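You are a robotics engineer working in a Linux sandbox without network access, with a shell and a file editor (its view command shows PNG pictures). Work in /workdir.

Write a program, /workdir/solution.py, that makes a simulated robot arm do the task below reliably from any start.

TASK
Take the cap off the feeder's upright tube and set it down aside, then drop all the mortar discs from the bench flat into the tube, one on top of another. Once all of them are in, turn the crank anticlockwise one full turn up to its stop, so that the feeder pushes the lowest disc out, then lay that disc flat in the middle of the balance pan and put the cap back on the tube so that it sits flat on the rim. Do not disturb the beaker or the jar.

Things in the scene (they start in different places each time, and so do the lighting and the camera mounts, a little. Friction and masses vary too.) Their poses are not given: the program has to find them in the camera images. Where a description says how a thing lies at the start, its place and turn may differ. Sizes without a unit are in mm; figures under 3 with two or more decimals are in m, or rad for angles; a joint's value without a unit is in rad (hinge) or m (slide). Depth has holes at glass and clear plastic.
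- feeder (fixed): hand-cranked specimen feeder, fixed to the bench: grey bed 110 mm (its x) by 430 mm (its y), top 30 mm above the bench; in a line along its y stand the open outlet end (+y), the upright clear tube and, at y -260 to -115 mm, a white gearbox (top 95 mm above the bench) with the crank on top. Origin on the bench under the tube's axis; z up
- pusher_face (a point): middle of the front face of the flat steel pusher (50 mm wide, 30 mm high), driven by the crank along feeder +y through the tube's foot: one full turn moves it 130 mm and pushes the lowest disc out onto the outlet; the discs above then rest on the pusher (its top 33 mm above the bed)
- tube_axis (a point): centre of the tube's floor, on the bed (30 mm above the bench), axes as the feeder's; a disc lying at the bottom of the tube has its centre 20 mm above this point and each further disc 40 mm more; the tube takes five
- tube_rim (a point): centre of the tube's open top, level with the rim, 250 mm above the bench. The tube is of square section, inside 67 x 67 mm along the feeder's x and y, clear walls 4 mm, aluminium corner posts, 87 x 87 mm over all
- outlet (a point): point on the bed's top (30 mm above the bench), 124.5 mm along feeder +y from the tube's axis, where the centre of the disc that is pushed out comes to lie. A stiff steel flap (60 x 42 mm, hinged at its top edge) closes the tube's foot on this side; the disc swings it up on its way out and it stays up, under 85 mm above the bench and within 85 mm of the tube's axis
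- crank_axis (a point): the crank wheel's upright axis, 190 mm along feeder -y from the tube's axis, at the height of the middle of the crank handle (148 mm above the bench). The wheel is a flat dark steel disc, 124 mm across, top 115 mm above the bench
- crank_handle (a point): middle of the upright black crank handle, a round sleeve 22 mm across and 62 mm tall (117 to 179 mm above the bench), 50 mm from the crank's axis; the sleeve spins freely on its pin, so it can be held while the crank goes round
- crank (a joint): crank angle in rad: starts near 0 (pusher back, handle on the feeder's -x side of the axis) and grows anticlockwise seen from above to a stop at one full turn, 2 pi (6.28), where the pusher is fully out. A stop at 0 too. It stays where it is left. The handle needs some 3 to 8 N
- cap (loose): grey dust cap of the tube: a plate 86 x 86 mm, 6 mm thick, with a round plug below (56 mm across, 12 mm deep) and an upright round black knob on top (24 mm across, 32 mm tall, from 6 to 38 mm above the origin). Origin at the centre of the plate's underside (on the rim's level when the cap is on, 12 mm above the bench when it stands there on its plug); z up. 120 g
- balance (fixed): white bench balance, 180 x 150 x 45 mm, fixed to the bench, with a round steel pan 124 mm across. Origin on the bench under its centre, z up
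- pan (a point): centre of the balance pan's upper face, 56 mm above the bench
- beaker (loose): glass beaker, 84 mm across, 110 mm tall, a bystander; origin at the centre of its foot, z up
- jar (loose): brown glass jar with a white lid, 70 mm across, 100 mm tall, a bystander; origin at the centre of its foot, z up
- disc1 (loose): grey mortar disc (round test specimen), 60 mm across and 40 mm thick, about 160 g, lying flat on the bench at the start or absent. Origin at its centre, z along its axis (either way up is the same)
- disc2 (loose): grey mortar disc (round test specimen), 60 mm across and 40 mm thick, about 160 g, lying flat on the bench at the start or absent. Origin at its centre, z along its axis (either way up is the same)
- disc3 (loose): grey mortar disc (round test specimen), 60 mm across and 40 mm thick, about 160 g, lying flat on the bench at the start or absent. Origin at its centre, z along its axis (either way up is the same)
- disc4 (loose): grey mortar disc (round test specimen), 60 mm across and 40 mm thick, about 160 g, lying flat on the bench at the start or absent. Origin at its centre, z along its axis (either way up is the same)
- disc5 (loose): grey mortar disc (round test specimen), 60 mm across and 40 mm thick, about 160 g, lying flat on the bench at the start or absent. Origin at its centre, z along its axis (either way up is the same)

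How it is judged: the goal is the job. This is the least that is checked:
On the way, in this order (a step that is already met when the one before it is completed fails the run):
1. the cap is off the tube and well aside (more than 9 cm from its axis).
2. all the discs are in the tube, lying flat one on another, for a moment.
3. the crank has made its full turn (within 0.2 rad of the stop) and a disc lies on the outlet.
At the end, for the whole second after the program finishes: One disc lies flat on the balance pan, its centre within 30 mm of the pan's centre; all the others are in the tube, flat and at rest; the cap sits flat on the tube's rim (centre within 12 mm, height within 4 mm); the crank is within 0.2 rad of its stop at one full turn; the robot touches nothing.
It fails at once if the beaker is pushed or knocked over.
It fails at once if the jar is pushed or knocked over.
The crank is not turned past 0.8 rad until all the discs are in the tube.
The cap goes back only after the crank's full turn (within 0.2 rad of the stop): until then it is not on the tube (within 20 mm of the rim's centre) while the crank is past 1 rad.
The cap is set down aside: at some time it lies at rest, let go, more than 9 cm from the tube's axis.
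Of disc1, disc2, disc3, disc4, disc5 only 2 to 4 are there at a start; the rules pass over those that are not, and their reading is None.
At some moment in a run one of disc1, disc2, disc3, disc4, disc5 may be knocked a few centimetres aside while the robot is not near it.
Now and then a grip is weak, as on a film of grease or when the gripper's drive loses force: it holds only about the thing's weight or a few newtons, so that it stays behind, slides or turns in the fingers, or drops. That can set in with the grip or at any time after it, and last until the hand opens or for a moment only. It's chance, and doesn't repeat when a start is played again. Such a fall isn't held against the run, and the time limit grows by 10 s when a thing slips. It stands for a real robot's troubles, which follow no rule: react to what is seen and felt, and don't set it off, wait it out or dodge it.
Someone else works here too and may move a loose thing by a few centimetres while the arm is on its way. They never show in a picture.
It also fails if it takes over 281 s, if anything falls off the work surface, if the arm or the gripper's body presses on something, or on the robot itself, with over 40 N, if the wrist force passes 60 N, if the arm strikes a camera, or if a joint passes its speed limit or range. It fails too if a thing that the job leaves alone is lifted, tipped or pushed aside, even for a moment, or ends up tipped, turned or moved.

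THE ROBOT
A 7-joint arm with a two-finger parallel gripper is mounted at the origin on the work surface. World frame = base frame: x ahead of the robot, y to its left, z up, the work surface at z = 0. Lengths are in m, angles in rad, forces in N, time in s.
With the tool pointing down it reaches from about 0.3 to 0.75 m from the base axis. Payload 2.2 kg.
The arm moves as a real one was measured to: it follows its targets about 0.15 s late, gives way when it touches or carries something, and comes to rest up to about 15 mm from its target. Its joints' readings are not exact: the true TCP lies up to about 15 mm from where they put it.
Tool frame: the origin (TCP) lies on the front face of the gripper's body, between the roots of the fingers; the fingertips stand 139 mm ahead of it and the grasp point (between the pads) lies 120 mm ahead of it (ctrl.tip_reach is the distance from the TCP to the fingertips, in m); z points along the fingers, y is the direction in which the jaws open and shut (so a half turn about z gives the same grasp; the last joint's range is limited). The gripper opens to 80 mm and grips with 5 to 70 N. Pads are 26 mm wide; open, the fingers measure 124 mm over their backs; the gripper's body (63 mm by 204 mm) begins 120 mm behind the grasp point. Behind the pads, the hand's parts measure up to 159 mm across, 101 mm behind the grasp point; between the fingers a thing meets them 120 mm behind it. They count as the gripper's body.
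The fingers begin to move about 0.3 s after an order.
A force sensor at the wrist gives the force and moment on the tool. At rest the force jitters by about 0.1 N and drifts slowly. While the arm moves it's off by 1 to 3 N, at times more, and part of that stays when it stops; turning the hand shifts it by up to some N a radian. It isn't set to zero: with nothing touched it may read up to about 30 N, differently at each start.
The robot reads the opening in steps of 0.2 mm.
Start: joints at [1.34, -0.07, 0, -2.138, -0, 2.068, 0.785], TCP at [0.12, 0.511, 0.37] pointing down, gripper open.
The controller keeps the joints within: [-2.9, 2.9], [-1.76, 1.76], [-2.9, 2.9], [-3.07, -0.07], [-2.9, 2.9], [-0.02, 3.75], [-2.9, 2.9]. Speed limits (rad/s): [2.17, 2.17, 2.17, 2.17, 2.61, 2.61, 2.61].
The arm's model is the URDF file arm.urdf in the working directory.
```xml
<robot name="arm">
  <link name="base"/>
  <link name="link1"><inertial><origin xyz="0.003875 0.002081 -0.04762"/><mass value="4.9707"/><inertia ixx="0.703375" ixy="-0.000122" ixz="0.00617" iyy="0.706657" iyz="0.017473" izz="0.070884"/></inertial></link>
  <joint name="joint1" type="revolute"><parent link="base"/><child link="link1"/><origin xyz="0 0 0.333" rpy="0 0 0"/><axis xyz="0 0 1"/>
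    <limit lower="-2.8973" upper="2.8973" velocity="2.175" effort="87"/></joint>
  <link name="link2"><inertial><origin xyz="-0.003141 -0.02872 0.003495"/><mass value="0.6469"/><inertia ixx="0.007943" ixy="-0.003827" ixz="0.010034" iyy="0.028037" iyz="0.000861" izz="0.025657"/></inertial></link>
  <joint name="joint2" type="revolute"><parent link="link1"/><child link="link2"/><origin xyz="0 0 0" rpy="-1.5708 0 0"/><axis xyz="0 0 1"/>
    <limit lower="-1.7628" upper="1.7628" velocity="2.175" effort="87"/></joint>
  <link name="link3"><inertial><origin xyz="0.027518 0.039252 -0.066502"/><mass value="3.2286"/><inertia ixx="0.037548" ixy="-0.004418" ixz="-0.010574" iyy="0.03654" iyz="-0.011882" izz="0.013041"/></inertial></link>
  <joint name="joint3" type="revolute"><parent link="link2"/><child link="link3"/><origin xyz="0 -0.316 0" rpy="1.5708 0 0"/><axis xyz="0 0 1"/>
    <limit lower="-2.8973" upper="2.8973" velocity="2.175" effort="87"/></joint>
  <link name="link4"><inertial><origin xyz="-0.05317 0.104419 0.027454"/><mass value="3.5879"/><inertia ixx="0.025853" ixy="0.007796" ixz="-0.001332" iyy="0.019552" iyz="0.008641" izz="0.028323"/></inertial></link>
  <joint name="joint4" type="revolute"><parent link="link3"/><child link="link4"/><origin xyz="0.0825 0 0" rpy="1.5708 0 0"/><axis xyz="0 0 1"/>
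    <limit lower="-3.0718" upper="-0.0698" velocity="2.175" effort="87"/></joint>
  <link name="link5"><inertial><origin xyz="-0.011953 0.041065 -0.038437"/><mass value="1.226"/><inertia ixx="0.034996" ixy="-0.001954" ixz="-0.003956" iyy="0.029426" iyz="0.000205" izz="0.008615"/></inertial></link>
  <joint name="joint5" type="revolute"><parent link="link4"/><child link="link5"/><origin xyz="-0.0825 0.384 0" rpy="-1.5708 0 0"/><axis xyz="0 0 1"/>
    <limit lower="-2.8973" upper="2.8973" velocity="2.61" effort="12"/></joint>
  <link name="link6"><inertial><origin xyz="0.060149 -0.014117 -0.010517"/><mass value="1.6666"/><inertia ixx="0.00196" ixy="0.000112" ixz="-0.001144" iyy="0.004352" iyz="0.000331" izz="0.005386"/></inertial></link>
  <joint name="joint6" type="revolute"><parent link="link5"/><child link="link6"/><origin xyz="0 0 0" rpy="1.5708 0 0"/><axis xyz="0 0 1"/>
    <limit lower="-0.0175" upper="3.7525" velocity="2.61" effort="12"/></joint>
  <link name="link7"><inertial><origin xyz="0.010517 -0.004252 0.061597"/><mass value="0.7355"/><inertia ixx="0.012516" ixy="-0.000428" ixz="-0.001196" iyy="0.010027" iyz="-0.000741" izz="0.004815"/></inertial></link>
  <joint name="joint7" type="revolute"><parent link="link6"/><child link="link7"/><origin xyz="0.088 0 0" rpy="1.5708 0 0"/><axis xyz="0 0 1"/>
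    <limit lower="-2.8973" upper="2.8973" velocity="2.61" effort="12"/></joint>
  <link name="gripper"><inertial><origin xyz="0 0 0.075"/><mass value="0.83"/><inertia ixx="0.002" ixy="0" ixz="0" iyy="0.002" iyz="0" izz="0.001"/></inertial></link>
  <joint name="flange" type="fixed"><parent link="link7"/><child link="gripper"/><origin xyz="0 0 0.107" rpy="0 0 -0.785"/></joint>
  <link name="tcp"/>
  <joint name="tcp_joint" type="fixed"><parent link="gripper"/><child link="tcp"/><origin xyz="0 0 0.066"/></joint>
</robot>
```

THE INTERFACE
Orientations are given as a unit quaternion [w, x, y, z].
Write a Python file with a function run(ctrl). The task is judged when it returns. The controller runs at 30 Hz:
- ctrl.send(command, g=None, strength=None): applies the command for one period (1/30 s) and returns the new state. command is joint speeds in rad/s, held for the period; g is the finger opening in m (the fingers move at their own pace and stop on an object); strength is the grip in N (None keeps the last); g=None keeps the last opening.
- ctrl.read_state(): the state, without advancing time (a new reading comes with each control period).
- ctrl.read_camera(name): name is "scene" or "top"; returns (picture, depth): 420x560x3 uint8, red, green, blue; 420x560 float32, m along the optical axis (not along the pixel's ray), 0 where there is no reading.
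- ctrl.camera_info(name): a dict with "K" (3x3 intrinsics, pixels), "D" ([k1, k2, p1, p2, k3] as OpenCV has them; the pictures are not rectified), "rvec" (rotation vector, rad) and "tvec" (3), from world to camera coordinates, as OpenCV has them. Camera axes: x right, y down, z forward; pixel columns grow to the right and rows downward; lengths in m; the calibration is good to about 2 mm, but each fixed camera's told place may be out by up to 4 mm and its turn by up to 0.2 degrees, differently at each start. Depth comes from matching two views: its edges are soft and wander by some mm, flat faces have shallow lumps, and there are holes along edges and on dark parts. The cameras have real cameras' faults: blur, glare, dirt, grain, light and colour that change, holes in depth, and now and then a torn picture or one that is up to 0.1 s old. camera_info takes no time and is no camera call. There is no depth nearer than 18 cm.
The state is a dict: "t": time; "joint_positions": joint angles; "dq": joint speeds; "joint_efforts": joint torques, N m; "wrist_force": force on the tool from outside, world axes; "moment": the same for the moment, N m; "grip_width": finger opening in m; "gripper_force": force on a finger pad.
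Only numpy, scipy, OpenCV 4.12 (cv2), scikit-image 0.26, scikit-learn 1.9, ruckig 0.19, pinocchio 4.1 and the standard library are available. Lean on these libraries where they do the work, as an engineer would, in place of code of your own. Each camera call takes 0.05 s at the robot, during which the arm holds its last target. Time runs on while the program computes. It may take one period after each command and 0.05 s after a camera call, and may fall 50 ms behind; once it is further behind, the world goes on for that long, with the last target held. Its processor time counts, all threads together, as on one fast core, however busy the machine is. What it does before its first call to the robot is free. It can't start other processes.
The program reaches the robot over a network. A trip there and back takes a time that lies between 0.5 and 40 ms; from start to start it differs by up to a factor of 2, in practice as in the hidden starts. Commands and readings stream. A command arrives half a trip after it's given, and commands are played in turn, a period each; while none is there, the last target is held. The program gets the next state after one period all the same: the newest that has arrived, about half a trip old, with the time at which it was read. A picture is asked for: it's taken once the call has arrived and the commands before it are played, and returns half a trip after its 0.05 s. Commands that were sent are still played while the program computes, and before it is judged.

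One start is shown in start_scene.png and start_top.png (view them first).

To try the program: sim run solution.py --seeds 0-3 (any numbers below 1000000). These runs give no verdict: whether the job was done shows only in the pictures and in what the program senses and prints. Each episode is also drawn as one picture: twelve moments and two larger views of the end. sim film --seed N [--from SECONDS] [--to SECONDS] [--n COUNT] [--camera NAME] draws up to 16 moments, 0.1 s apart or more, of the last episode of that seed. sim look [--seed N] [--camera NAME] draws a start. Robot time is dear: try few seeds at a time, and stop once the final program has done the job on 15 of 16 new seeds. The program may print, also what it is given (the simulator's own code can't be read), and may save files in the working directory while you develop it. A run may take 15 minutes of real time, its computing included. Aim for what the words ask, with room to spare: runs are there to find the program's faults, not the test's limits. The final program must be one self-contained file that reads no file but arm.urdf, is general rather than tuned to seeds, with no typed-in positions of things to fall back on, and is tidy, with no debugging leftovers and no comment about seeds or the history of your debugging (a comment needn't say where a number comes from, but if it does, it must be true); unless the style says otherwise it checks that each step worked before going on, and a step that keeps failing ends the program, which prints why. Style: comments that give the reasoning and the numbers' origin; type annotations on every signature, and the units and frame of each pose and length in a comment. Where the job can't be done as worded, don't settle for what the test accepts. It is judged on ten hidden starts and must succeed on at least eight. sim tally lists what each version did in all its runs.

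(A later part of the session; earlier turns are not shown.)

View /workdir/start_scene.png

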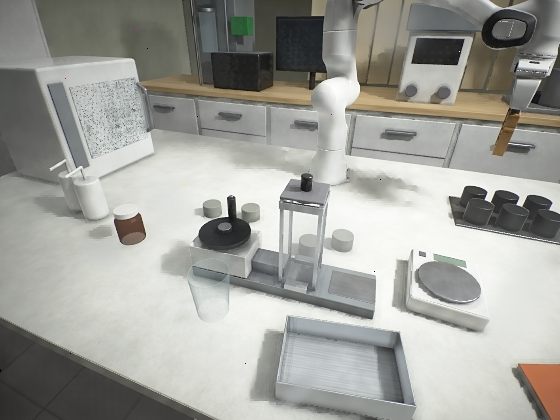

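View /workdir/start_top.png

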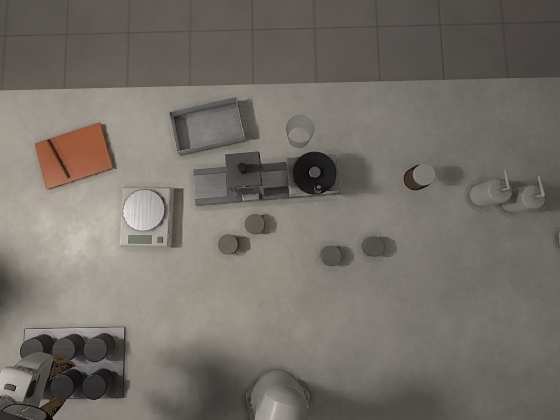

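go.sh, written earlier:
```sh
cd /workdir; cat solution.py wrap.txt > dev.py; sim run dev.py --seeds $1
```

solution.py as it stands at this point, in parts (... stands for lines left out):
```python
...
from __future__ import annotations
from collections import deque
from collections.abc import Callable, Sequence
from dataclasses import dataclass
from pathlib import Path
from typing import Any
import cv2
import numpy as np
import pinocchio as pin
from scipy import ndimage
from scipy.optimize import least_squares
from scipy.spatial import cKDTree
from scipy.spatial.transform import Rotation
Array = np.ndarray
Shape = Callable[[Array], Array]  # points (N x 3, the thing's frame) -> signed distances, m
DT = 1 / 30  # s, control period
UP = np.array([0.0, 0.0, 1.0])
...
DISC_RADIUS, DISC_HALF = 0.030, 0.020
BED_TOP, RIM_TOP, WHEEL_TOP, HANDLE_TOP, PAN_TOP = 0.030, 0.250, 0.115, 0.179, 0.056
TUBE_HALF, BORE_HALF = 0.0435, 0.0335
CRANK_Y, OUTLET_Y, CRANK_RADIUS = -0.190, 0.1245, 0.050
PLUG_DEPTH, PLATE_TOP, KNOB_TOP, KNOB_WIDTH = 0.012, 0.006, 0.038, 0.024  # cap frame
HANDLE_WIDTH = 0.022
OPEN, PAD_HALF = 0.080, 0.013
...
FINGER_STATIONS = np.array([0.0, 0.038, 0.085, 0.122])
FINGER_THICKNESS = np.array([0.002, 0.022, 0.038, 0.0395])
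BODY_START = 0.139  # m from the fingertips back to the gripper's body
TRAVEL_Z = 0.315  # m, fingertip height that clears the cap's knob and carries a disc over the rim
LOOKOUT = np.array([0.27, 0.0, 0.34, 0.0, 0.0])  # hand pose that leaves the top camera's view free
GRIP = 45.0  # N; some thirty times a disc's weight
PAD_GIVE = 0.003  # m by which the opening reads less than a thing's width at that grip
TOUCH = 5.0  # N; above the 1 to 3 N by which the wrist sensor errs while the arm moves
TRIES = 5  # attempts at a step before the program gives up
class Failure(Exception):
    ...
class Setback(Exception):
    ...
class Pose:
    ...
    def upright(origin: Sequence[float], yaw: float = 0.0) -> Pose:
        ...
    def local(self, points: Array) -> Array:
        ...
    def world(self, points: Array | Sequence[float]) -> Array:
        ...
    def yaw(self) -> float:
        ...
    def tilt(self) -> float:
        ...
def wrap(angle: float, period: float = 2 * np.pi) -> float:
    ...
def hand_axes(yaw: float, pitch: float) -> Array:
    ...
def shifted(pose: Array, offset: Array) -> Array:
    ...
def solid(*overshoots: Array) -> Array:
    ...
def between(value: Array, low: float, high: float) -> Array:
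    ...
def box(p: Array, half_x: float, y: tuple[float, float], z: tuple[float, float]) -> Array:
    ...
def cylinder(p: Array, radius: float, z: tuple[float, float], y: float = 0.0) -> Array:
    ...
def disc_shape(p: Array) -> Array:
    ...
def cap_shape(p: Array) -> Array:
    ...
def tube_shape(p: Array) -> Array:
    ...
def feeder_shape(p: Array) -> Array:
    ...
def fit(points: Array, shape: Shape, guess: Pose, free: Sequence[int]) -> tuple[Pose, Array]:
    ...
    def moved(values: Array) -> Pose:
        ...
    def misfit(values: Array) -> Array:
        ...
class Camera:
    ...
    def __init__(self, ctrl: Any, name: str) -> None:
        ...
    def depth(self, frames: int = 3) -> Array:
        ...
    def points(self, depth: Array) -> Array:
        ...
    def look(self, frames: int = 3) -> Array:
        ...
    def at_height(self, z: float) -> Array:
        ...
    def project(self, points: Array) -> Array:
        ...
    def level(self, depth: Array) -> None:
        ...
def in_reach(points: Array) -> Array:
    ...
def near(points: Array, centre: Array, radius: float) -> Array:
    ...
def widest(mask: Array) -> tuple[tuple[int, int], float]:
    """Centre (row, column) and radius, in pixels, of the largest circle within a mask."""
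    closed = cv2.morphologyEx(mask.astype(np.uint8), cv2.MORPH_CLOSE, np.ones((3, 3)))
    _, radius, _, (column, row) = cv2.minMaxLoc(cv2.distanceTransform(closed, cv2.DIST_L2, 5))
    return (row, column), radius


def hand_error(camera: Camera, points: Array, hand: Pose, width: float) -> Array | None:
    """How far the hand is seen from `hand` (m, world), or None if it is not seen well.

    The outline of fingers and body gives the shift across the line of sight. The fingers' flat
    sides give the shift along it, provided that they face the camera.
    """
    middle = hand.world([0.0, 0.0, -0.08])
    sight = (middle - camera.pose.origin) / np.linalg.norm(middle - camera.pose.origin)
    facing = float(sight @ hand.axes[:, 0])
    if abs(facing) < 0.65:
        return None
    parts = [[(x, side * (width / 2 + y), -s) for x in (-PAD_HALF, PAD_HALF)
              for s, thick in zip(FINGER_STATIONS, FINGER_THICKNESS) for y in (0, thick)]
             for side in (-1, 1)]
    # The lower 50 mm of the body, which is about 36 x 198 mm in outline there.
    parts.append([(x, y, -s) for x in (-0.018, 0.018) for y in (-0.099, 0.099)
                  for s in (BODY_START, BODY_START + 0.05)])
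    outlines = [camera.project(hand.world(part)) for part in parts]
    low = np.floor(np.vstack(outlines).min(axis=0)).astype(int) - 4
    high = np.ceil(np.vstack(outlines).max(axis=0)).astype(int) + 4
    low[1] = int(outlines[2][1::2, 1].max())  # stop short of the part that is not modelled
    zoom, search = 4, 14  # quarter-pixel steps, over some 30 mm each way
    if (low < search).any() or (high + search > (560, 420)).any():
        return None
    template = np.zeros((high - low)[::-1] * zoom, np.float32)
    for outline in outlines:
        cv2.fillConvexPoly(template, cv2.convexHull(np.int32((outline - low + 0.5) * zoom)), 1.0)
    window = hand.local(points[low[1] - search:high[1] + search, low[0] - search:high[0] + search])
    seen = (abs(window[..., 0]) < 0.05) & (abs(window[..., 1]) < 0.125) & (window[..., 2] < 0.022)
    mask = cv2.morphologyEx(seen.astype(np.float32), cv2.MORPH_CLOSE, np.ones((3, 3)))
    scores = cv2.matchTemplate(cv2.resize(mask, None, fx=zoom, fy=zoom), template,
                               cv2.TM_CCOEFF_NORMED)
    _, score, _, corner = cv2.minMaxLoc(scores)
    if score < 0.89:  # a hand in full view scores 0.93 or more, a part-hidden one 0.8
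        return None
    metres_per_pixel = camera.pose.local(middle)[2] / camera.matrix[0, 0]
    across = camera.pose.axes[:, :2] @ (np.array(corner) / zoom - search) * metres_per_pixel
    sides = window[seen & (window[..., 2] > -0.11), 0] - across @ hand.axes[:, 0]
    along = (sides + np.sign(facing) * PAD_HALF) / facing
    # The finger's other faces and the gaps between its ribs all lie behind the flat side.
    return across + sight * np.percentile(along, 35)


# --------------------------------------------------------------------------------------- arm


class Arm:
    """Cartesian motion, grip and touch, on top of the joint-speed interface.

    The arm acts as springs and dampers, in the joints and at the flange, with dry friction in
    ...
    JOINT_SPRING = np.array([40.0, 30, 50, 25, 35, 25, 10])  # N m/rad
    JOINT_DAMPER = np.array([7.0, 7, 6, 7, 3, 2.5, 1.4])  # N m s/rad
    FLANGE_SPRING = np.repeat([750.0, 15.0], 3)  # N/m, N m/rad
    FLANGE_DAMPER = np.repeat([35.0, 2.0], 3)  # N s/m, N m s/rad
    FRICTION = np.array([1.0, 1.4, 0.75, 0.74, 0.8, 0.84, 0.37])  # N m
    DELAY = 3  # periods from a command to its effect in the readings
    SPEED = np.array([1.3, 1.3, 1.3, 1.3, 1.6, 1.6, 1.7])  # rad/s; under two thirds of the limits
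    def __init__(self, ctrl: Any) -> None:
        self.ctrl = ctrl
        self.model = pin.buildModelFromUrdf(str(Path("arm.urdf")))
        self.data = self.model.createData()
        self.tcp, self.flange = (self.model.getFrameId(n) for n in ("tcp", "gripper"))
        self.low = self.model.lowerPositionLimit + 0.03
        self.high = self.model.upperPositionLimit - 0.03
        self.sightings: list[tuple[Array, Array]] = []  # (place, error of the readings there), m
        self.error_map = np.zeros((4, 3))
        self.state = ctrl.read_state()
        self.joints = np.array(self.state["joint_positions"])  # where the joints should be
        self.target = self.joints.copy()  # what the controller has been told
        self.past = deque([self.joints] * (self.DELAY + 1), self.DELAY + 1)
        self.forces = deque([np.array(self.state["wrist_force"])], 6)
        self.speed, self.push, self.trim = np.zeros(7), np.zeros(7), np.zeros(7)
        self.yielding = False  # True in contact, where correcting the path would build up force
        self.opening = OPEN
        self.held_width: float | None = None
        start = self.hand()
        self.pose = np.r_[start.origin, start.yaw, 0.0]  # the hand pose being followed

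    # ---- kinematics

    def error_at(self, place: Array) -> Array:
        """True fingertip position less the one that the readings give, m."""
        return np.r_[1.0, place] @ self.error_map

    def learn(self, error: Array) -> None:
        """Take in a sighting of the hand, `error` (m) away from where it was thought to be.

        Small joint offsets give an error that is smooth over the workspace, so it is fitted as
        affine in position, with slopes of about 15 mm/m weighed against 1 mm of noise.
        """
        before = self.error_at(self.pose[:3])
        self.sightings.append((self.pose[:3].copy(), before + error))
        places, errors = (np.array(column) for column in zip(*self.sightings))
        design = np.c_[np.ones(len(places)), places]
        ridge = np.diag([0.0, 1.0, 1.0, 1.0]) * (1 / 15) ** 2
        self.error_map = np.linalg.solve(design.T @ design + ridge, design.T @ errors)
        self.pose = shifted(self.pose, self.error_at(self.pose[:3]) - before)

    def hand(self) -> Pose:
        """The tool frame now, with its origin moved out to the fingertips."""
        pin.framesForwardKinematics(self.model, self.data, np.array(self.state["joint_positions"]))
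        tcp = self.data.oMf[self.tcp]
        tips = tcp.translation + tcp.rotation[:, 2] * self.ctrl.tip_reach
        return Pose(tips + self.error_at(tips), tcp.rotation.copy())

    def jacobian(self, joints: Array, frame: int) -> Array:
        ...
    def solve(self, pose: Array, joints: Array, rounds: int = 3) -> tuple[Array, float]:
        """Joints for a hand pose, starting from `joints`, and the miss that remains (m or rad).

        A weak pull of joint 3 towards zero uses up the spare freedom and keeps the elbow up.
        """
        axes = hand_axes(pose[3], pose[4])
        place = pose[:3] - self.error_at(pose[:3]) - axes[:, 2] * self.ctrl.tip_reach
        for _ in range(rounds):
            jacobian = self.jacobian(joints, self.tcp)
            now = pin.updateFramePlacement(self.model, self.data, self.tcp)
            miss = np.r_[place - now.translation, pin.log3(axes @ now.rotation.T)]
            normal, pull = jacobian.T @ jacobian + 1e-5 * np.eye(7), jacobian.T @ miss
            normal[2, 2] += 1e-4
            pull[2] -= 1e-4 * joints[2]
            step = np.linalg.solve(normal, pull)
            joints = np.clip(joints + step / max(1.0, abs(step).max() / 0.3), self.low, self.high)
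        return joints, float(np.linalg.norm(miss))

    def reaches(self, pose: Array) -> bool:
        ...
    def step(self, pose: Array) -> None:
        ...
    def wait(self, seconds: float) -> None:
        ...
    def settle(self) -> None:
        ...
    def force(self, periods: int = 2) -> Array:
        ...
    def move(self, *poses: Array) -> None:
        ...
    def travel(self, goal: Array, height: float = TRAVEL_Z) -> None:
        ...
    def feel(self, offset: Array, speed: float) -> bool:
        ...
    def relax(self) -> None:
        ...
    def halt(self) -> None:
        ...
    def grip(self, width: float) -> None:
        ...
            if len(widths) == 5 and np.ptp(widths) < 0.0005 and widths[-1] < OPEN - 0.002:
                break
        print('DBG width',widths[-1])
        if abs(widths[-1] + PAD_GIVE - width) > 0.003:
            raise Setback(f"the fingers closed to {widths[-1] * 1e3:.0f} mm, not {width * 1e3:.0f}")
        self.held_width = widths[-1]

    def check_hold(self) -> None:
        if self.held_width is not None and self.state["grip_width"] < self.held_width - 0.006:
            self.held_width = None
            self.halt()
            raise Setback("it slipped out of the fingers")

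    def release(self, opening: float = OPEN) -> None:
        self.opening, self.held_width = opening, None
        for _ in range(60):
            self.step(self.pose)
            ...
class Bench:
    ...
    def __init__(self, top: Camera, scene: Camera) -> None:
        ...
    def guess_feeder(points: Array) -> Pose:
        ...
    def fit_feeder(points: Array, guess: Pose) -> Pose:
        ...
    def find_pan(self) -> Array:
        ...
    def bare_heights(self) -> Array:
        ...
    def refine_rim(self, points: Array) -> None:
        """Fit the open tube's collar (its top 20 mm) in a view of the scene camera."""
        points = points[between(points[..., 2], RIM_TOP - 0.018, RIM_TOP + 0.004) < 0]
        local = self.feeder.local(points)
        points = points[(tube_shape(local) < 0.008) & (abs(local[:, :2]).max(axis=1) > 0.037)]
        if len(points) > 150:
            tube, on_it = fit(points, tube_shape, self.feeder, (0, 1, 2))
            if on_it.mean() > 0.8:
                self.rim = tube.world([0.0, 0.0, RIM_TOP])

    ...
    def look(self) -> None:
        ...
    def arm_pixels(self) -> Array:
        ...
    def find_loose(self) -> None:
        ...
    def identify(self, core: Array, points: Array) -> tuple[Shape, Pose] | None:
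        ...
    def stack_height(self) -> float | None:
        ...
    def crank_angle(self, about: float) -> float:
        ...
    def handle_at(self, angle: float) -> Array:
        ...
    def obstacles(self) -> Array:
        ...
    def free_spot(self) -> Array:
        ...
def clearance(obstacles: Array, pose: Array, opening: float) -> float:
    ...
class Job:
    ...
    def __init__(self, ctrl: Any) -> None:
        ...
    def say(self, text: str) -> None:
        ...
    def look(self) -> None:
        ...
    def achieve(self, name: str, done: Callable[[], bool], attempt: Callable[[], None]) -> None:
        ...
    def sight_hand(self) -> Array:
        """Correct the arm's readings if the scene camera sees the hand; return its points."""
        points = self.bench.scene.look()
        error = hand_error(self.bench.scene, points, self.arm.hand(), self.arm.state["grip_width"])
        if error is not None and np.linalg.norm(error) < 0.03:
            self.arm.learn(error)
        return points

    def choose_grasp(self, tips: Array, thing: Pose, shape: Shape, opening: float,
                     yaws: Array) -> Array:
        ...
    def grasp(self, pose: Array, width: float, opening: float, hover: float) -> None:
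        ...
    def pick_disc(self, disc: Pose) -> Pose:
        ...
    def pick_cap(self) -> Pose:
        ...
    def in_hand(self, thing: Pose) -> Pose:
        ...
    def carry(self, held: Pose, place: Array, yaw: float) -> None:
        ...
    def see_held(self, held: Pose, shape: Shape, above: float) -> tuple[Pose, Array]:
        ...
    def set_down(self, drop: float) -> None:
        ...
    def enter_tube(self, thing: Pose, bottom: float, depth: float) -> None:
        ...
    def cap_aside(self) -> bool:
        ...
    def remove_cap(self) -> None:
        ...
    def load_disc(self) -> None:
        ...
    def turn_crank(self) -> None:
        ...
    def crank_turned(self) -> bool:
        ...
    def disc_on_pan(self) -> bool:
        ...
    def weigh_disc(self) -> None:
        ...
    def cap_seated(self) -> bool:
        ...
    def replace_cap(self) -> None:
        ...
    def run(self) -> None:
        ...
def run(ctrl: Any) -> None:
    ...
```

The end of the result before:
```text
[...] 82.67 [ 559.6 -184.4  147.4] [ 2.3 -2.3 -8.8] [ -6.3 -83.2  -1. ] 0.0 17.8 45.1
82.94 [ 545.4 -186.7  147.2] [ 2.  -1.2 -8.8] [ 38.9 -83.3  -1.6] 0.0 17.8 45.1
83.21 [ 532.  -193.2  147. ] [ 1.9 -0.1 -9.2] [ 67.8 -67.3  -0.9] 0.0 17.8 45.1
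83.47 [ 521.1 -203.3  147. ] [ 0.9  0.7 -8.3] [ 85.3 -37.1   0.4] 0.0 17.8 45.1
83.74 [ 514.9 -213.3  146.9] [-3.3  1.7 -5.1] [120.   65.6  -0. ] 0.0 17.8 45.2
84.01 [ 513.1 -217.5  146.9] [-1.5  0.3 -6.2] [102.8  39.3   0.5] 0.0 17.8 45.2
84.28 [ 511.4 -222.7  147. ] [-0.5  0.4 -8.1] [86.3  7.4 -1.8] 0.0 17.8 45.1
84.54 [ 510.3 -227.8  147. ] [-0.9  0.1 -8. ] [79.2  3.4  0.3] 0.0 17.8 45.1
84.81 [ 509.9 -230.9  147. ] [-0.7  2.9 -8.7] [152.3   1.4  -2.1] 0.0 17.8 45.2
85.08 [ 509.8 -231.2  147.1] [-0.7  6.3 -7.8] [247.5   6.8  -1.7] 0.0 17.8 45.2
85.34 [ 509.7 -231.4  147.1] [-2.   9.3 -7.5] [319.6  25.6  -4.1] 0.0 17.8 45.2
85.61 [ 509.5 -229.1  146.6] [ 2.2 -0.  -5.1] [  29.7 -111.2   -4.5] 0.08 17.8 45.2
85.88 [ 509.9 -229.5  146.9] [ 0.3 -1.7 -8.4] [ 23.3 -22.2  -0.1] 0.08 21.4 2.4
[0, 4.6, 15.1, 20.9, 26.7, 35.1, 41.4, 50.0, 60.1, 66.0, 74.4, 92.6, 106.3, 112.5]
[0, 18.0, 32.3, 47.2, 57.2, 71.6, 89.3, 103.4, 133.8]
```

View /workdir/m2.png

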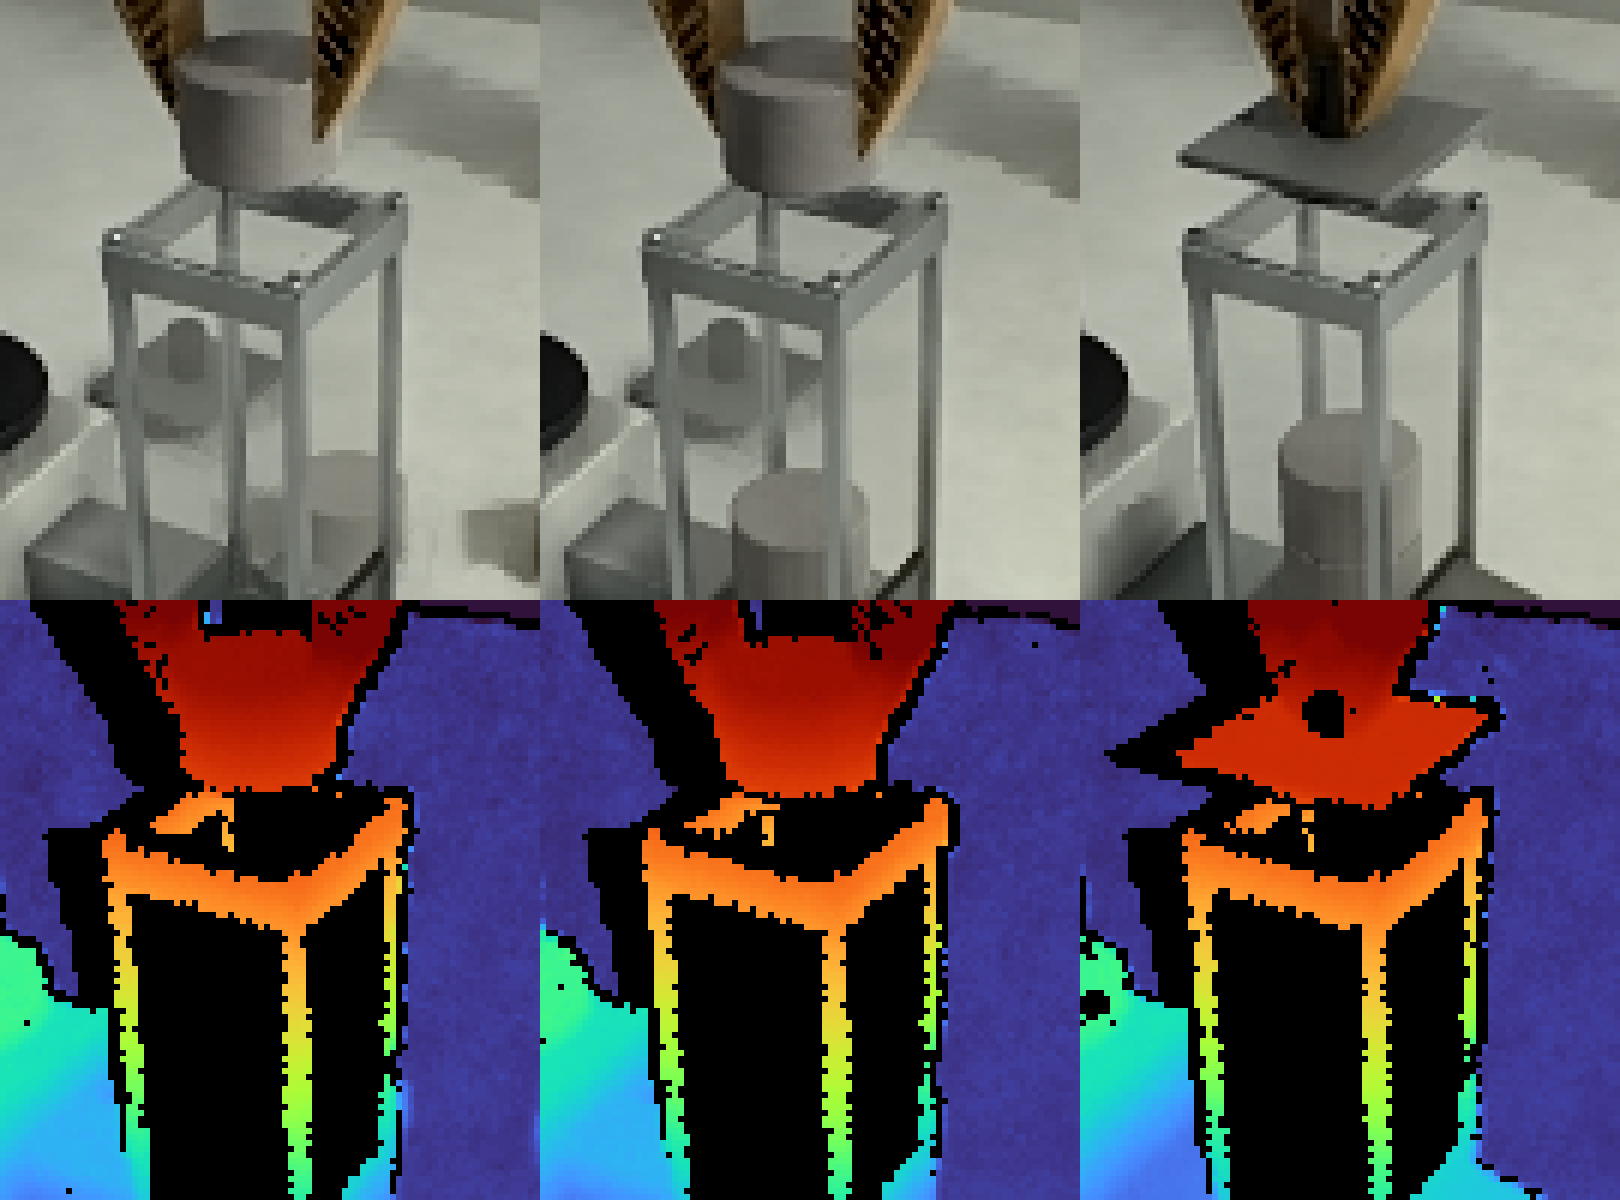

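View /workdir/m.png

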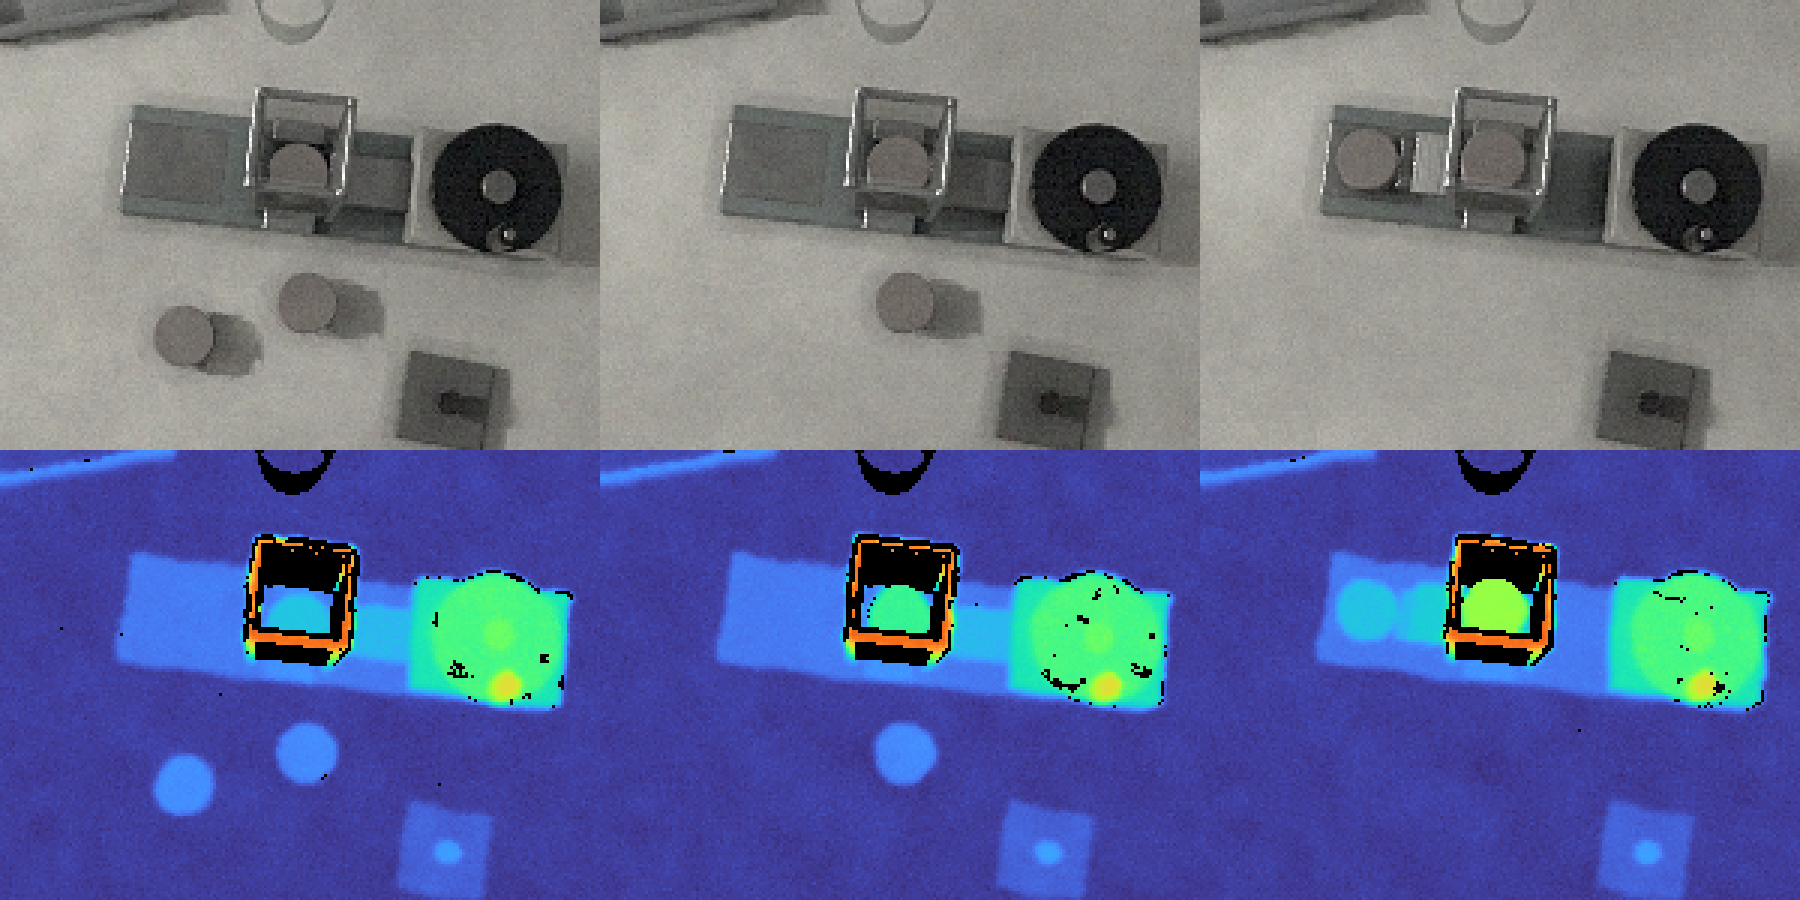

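```bash
cd /workdir; python3 - <<'E'
s=open('solution.py').read()
a=s.index('def hand_error');b=s.index('# --------------------------------------------------------------------------------------- arm')
s=s[:a]+'''def hand_outlines(width: float) -> list[Array]:
    """Corners (m, fingertip frame) of three convex parts: the fingers and the body's lower end."""
    parts = [[(x, side * (width / 2 + y), -s) for x in (-PAD_HALF, PAD_HALF)
              for s, thick in zip(FINGER_STATIONS, FINGER_THICKNESS) for y in (0, thick)]
             for side in (-1, 1)]
    # The camera shows the lower 50 mm of the body to be about 36 x 198 mm.
    parts.append([(x, y, -s) for x in (-0.018, 0.018) for y in (-0.099, 0.099)
                  for s in (BODY_START, BODY_START + 0.05)])
    return [np.array(part) for part in parts]


def hand_error(camera: Camera, points: Array, hand: Pose,
               width: float) -> tuple[Array, Array] | None:
    """Shift (m) and turn (rad, rotation vector) from `hand` to the hand as seen, both in the world.

    The hand's outline gives the shift across the line of sight and the turn about it. The
    fingers' flat sides give the shift along it. None if the hand is hidden or turned away.
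    """
    middle = hand.world([0.0, 0.0, -0.08])
    sight = (middle - camera.pose.origin) / np.linalg.norm(middle - camera.pose.origin)
    facing = float(sight @ hand.axes[:, 0])
    if abs(facing) < 0.65:
        return None
    parts = hand_outlines(width)
    corners = camera.project(hand.world(np.vstack(parts)))
    low = np.floor(corners.min(axis=0)).astype(int) - 6
    high = np.ceil(corners.max(axis=0)).astype(int) + 6
    low[1] = int(corners[-7::2, 1].max()) + 3  # stop short of the body's unmodelled upper part
    zoom, search = 3, 14  # thirds of a pixel, over some 30 mm each way
    if (low < search).any() or (high + search > (560, 420)).any():
        return None
    window = hand.local(points[low[1] - search:high[1] + search, low[0] - search:high[0] + search])
    seen = (abs(window[..., 0]) < 0.05) & (abs(window[..., 1]) < 0.125) & (window[..., 2] < 0.022)
    mask = cv2.morphologyEx(seen.astype(np.float32), cv2.MORPH_CLOSE, np.ones((3, 3)))
    mask = cv2.resize(mask, None, fx=zoom, fy=zoom)
    matches = []
    for angle in np.linspace(-0.05, 0.05, 15):
        turned = Pose(hand.origin, pin.exp3(angle * sight) @ hand.axes)
        template = np.zeros((high - low)[::-1] * zoom, np.float32)
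        for part in parts:
            outline = (camera.project(turned.world(part)) - low + 0.5) * zoom
            cv2.fillConvexPoly(template, cv2.convexHull(np.int32(outline)), 1.0)
        _, score, _, corner = cv2.minMaxLoc(cv2.matchTemplate(mask, template, cv2.TM_CCOEFF_NORMED))
        matches.append((score, angle, corner))
    score, angle, corner = max(matches)
    print(f'DBG hand score {score:.3f} roll {angle:.3f}')
    if score < 0.90:  # a hand in full view scores 0.93 or more, a part-hidden one 0.8
        return None
    metres_per_pixel = camera.pose.local(middle)[2] / camera.matrix[0, 0]
    across = camera.pose.axes[:, :2] @ (np.array(corner) / zoom - search) * metres_per_pixel
    sides = window[seen & (window[..., 2] > -0.11), 0] - across @ hand.axes[:, 0]
    along = (sides + np.sign(facing) * PAD_HALF) / facing
    # The finger's other faces and the gaps between its ribs all lie behind the flat side.
    return across + sight * np.percentile(along, 35), angle * sight


'''+s[b:]
s=s.replace('''        self.sightings: list[tuple[Array, Array]] = []  # (place, error of the readings there), m
        self.error_map = np.zeros((4, 3))
''','''        self.sightings: list[Array] = []  # rows of: place (m), shift (m), turn (rad) of the hand
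        self.error_map = np.zeros((4, 3))  # (1, place) -> true fingertips less the readings' ones
        self.lean = np.eye(3)  # turns the readings' tool axes into the true ones
''')
a=s.index('    def error_at');b=s.index('    def hand(self)')
s=s[:a]+'''    def error_at(self, place: Array) -> Array:
        return np.r_[1.0, place] @ self.error_map

    def learn(self, shift: Array, turn: Array) -> None:
        """Take in a sighting of the hand, `shift` (m) and `turn` (rad) from where it should be.

        Small joint offsets give an error that is smooth over the workspace, so the shift is
        fitted as affine in position, with slopes of some 15 mm/m weighed against 1 mm of noise.
        """
        place = self.pose[:3]
        before = self.error_at(place)
        self.sightings.append(np.r_[place, before + shift, pin.log3(self.lean) + turn])
        places, shifts, turns = np.hsplit(np.array(self.sightings), 3)
        design = np.c_[np.ones(len(places)), places]
        ridge = np.diag([0.0, 1.0, 1.0, 1.0]) * (1 / 15) ** 2
        self.error_map = np.linalg.solve(design.T @ design + ridge, design.T @ shifts)
        self.lean = pin.exp3(turns.mean(axis=0) * [1.0, 1.0, 0.0])
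        self.pose = shifted(self.pose, self.error_at(place) - before)
        print('DBG learn',(place*1e3).round(),(shift*1e3).round(1),((before+shift)*1e3).round(1),self.sightings[-1][6:].round(3))

'''+s[b:]
s=s.replace("tcp.rotation.copy())","self.lean @ tcp.rotation)")
s=s.replace("axes = hand_axes(pose[3], pose[4])\n        place","axes = self.lean.T @ hand_axes(pose[3], pose[4])\n        place")
s=s.replace('''np.linalg.norm(error) < 0.03:
            self.arm.learn(error)''','''np.linalg.norm(error[0]) < 0.03:
            self.arm.learn(*error)''')
s=s.replace('''(its top 20 mm) in a view of the scene camera."""
        points = points[between(points[..., 2], RIM_TOP - 0.018, RIM_TOP + 0.004) < 0]''','''(7 to 19 mm under the rim) in a scene camera view."""
        points = points[between(points[..., 2], RIM_TOP - 0.019, RIM_TOP - 0.007) < 0]''')
s=s.replace("tube_shape, self.feeder, (0, 1, 2))","tube_shape, self.feeder, (0, 1))").replace("if len(points) > 150:\n            tube","if len(points) > 100:\n            tube")
s=s.replace('''    def check_hold(self) -> None:
''','''    def check_hold(self) -> None:
        weak=self.held_width is not None and self.state['gripper_force']<30
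        if weak!=getattr(self,'wk',False): print('DBG weak',weak,self.state['t'],self.state['gripper_force'],self.pose)
        self.wk=weak
''')
open('solution.py','w').write(s)
E
time bash go.sh 10-13
```

```text
seed 10: ran (120.58 s, 0.43 s of it while the program computed)
  peaks (forces smoothed over 0.04 s; joint_speed as a share of its limit): {'wrist_N': 12.09, 'joint_speed': 0.65}; upsets: ['disc4 knocked at 16.8 s']
  printed:
    tag 126140
       0.0 s  found the feeder, the pan and 3 discs
    DBG hand score 0.934 roll -0.014
    DBG learn [625. -11. 316.] [-1.9  8.3 -5.9] [-1.9  8.3 -5.9] [0.012 0.006 0.004]
    DBG width 0.02101
    DBG hand score 0.947 roll 0.000
    DBG learn [330. 170.  78.] [-4.7 -4.5  5. ] [-6.7  3.8 -0.9] [ 0.012  0.006 -0.   ]
      20.0 s  done: set the cap aside
    DBG hand score 0.920 roll -0.014
    DBG learn [ 398. -249.   72.] [-0.1 -1.1  2. ] [-4.3  5.1 -1.6] [0.023 0.013 0.006]
    DBG width 0.057300000000000004
      29.7 s  DBG held [-0.3  2.1  3.1] tilt [ 0.3 -0.6] n 647 0.99
      29.7 s  DBG rim [  0.4  -0.  250. ]
      31.6 s  DBG enter False 10.0 F [ 0.3 -0.  -0.3] err [-0.7 -0.1 -0.9]
      35.5 s  load disc 1: there is no way in for the fingers
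      36.0 s  load disc 1: there is no way in for the fingers
      36.4 s  done: load disc 1
      36.4 s  DBG stack 0.06861061251158751
    DBG hand score 0.966 roll 0.000
    DBG learn [487. 138.  72.] [-1.5  0.6 -0.7] [-6.7  5.7 -3.1] [ 0.016  0.008 -0.   ]
    DBG width 0.057300000000000004
      45.4 s  DBG held [0.3 2.5 2.2] tilt [ 0.2 -0.2] n 669 0.99
      45.4 s  DBG rim [  0.5   0.2 250. ]
      47.4 s  DBG enter False 10.9 F [-0.3  0.2 -0.8] err [-0.5 -0.2 -0.9]
      51.4 s  load disc 2: there is no way in for the fingers
      51.9 s  load disc 2: there is no way in for the fingers
      52.9 s  load disc 2: there is no way in for the fingers
      53.4 s  load disc 2: there is no way in for the fingers
      54.1 s  done: load disc 2
      54.1 s  DBG stack 0.10912137306608016
    DBG hand score 0.731 roll 0.000
    DBG width 0.057109
      62.9 s  DBG held [-0.   1.8  0.4] tilt [0.3 0.3] n 673 0.99
      62.9 s  DBG rim [  0.4   0.3 250. ]
      64.9 s  DBG enter False 13.4 F [ 0.5 -0.  -0.6] err [-0.4  0.3 -0.9]
      68.9 s  load disc 3: there is no way in for the fingers
      69.5 s  done: load disc 3
      69.5 s  DBG stack 0.14870049577680755
      69.5 s  DBG crank seen -0.03
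    DBG hand score 0.932 roll -0.007
    DBG learn [ 560. -195.  203.] [-0. -0. -0.] [-2.6  7.3 -4.3] [0.021 0.013 0.002]
    DBG width 0.019100000000000002
      83.3 s  DBG crank 6.71 6.36 14.0
      87.6 s  DBG crank seen 6.22
      87.6 s  DBG crank seen 6.22
      87.6 s  done: turn the crank
    DBG width 0.057300000000000004
     103.1 s  done: lay the disc on the pan
    DBG hand score 0.948 roll 0.007
    DBG learn [327. 164.  79.] [-0.1 -0.  -0. ] [-6.8  4.  -1.1] [ 0.011  0.009 -0.003]
    DBG width 0.02101
     112.9 s  DBG held [0.1 2.7 1.2] tilt [-0.2 -0.9] n 534 0.98
     115.0 s  DBG enter True 11.2 F [-1.5 -0.3  3. ] err [0.2 0.  0.4]
     118.9 s  done: put the cap back
     118.9 s  DBG cap [-0.0008  0.0002  0.249 ] disc [-0.0016  0.0026  0.0196]
seed 11: ran (39.98 s, 0.27 s of it while the program computed)
  peaks (forces smoothed over 0.04 s; joint_speed as a share of its limit): {'wrist_N': 9.38, 'joint_speed': 0.68}; upsets: ['disc5 knocked at 24.0 s']
  printed:
    tag 124174
       0.0 s  found the feeder, the pan and 3 discs
    DBG hand score 0.931 roll -0.029
    DBG learn [607. -45. 317.] [-1.1  6.3 -6.3] [-1.1  6.3 -6.3] [0.024 0.014 0.007]
    DBG width 0.020819
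    DBG hand score 0.844 roll 0.021
      18.9 s  done: set the cap aside
      18.9 s  load disc 1: there is no way in for the fingers
      19.4 s  load disc 1: there is no way in for the fingers
      19.9 s  load disc 1: there is no way in for the fingers
      20.4 s  done: load disc 1
      20.4 s  DBG stack 0.029360733652699977
    DBG hand score 0.882 roll -0.021
    DBG width 0.056918
      30.1 s  DBG held [ 1.8  0.8 -5.1] tilt [ 0.  -0.7] n 601 0.99
      30.1 s  DBG rim [  0.4   0.6 250. ]
      32.3 s  DBG enter False 18.3 F [-0.1  0.  -0.5] err [-0.3  0.1 -1.2]
      36.1 s  load disc 2: there is no way in for the fingers
      36.6 s  load disc 2: there is no way in for the fingers
      37.4 s  load disc 2: there is no way in for the fingers
      37.8 s  load disc 2: there is no way in for the fingers
    stopped: could not load disc 2: there is no way in for the fingers
seed 12: ran (124.22 s, 0.43 s of it while the program computed)
  peaks (forces smoothed over 0.04 s; joint_speed as a share of its limit): {'wrist_N': 36.1, 'joint_speed': 0.67}; upsets: ['disc2 knocked at 15.7 s']
  printed:
    tag 122744
       0.0 s  found the feeder, the pan and 4 discs
    DBG hand score 0.939 roll -0.014
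    DBG learn [556.  93. 317.] [-3.2  8.4 -6.5] [-3.2  8.4 -6.5] [0.013 0.003 0.004]
    DBG width 0.020819
    DBG weak True 10.1417 13.951045386493206 [ 0.42   -0.2899  0.2403  0.      0.    ]
    DBG weak False 10.2417 45.14124020934105 [ 0.42   -0.2899  0.1912  0.      0.    ]
    DBG hand score 0.931 roll 0.014
    DBG learn [ 419. -289.   87.] [ 0.6 -3.1  3. ] [-2.6  5.4 -3.5] [ 0.003 -0.005 -0.006]
      17.9 s  done: set the cap aside
    DBG hand score 0.924 roll -0.014
    DBG learn [ 449. -119.   72.] [-0.9  0.6  3. ] [-3.6  6.9 -1.4] [0.019 0.005 0.007]
    DBG width 0.056154
      26.6 s  DBG held [-0.3  1.7  2.6] tilt [16.3 -1.1] n 708 0.99
      26.6 s  DBG rim [  0.4   0.5 250. ]
      29.1 s  DBG enter False 8.6 F [-0.4 -0.2  2.5] err [-0.6 -0.5  1.1]
      32.3 s  done: load disc 1
      32.3 s  DBG stack 0.272787458174756
      32.3 s  done: load disc 2
      32.3 s  DBG stack 0.272787458174756
    DBG hand score 0.931 roll -0.021
    DBG learn [413. 196.  73.] [-0.6 -3.2 -1.3] [-5.2  5.7 -2.2] [0.03  0.002 0.011]
    DBG width 0.056154
      41.1 s  DBG held [1.9 2.  5. ] tilt [ 8.6 -1.6] n 965 0.73
      41.1 s  DBG rim [  0.    0.7 250. ]
      43.5 s  DBG enter True -23.3 F [5.8 0.1 6.4] err [-0.2 -0.1 -0.5]
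      45.9 s  DBG enter False 8.1 F [-0.  -0.3 -0.4] err [-1.2  1.  -0.8]
      49.3 s  load disc 3: there is no way in for the fingers
      49.7 s  load disc 3: there is no way in for the fingers
      50.1 s  load disc 3: there is no way in for the fingers
      50.7 s  load disc 3: there is no way in for the fingers
      51.2 s  done: load disc 3
      51.2 s  DBG stack 0.13081094952640593
    DBG hand score 0.781 roll 0.007
    DBG width 0.056154
      59.9 s  DBG held [1.4 1.2 3.3] tilt [ 0.9 -1.4] n 653 1.00
      59.9 s  DBG rim [  0.1   0.4 250. ]
      61.9 s  DBG enter False 9.9 F [-0.   0.2 -0.1] err [-0.4 -0.2 -0.9]
      65.2 s  done: load disc 4
      65.2 s  DBG stack 0.1693568059529338
      65.2 s  DBG crank seen -0.03
    DBG hand score 0.930 roll -0.014
    DBG learn [490. -92. 203.] [0.4 1.1 1.2] [-2.6  8.2 -3.4] [0.028 0.008 0.005]
    DBG width 0.017763
      73.7 s  turn the crank: the crank is jammed
      77.4 s  DBG crank seen 0.67
    DBG hand score 0.933 roll -0.021
    DBG learn [ 498. -125.  203.] [0.1 1.  0.2] [-2.6  8.5 -4. ] [0.036 0.013 0.008]
    DBG width 0.017763
      85.0 s  turn the crank: the crank is jammed
      88.7 s  DBG crank seen 0.68
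    DBG hand score 0.927 roll 0.000
    DBG learn [ 499. -126.  203.] [-0.3 -0.2 -0.1] [-3.   7.6 -4.3] [0.022 0.004 0.   ]
    DBG width 0.017763
      96.2 s  turn the crank: the crank is jammed
     100.0 s  DBG crank seen 0.67
    DBG hand score 0.933 roll -0.014
    DBG learn [ 499. -126.  203.] [0.2 1.1 1.2] [-2.5  8.8 -3.1] [0.033 0.011 0.005]
    DBG width 0.017763
     107.5 s  turn the crank: the crank is jammed
     111.3 s  DBG crank seen 0.67
    DBG hand score 0.930 roll -0.021
    DBG learn [ 498. -126.  203.] [-0.1  0.9  0.2] [-2.8  8.9 -3.9] [0.041 0.015 0.008]
    DBG width 0.017763
     118.8 s  turn the crank: the crank is jammed
     122.6 s  DBG crank seen 0.68
    stopped: could not turn the crank: the crank is jammed
seed 13: ran (107.12 s, 0.37 s of it while the program computed)
  peaks (forces smoothed over 0.04 s; joint_speed as a share of its limit): {'wrist_N': 12.72, 'joint_speed': 0.66}; upsets: ['disc2 was moved 32 mm at 19.3 s', 'disc2 knocked at 50.0 s']
  printed:
    tag 124766
       0.0 s  found the feeder, the pan and 2 discs
    DBG hand score 0.939 roll -0.014
    DBG learn [593.   3. 316.] [-7.4  6.8 -5.1] [-7.4  6.8 -5.1] [0.013 0.005 0.004]
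    DBG width 0.02101
    DBG hand score 0.956 roll 0.000
    DBG learn [410. 150.  79.] [-4.3 -2.9  3.3] [-11.6   3.9  -1.7] [0.013 0.005 0.   ]
      18.0 s  done: set the cap aside
    DBG hand score 0.864 roll 0.000
      23.1 s  load disc 1: the fingers met something on the way down
    DBG hand score 0.882 roll -0.007
    DBG width 0.057109
      35.1 s  DBG held [-1.2  1.9  0.8] tilt [ 0.8 -0.1] n 571 0.99
      35.1 s  DBG rim [ -0.1   0.6 250. ]
      37.4 s  DBG enter False 12.1 F [-0.7 -0.2 -0.6] err [-0.6 -0.3 -1. ]
      41.0 s  done: load disc 1
      41.0 s  DBG stack 0.06830944760239543
    DBG hand score 0.772 roll -0.007
    DBG width 0.055963
      49.7 s  DBG held [-1.1  2.2  1.5] tilt [-0.3  0.7] n 574 0.98
      49.7 s  DBG rim [  0.2   1.  250. ]
      51.9 s  DBG enter False 11.6 F [-0.1 -0.1 -0.5] err [-0.5 -0.1 -1.1]
      55.7 s  done: load disc 2
      55.7 s  DBG stack 0.10855258722444106
      55.7 s  DBG crank seen -0.03
    DBG hand score 0.934 roll -0.007
    DBG learn [ 532. -182.  203.] [ 0.8 -1.3  1. ] [-7.1  5.1 -3.6] [0.018 0.009 0.002]
    DBG width 0.017763
      69.9 s  DBG crank 6.72 6.36 14.1
      74.0 s  DBG crank seen 6.27
      74.0 s  DBG crank seen 6.27
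      74.0 s  done: turn the crank
    DBG width 0.056154
      90.0 s  done: lay the disc on the pan
    DBG hand score 0.956 roll 0.000
    DBG learn [406. 144.  80.] [-0.1 -0.9 -0.2] [-11.6   3.1  -2.1] [0.015 0.006 0.   ]
    DBG width 0.019291
      99.3 s  DBG held [0.1 3.  0.8] tilt [ 0.8 -0.6] n 412 0.99
     101.5 s  DBG enter True 10.9 F [-2.6 -0.   5.1] err [0.1 0.  0.2]
     105.5 s  done: put the cap back
     105.5 s  DBG cap [-0.0007 -0.0001  0.2492] disc [-0.002  -0.002   0.0187]
seed 10 drawn, picture: /workdir/pics/film_18_10.png
seed 11 drawn, picture: /workdir/pics/film_18_11.png
seed 12 drawn, picture: /workdir/pics/film_18_12.png
seed 13 drawn, picture: /workdir/pics/film_18_13.png
4 run

real	1m46.369s
user	0m0.027s
sys	0m0.011s
```

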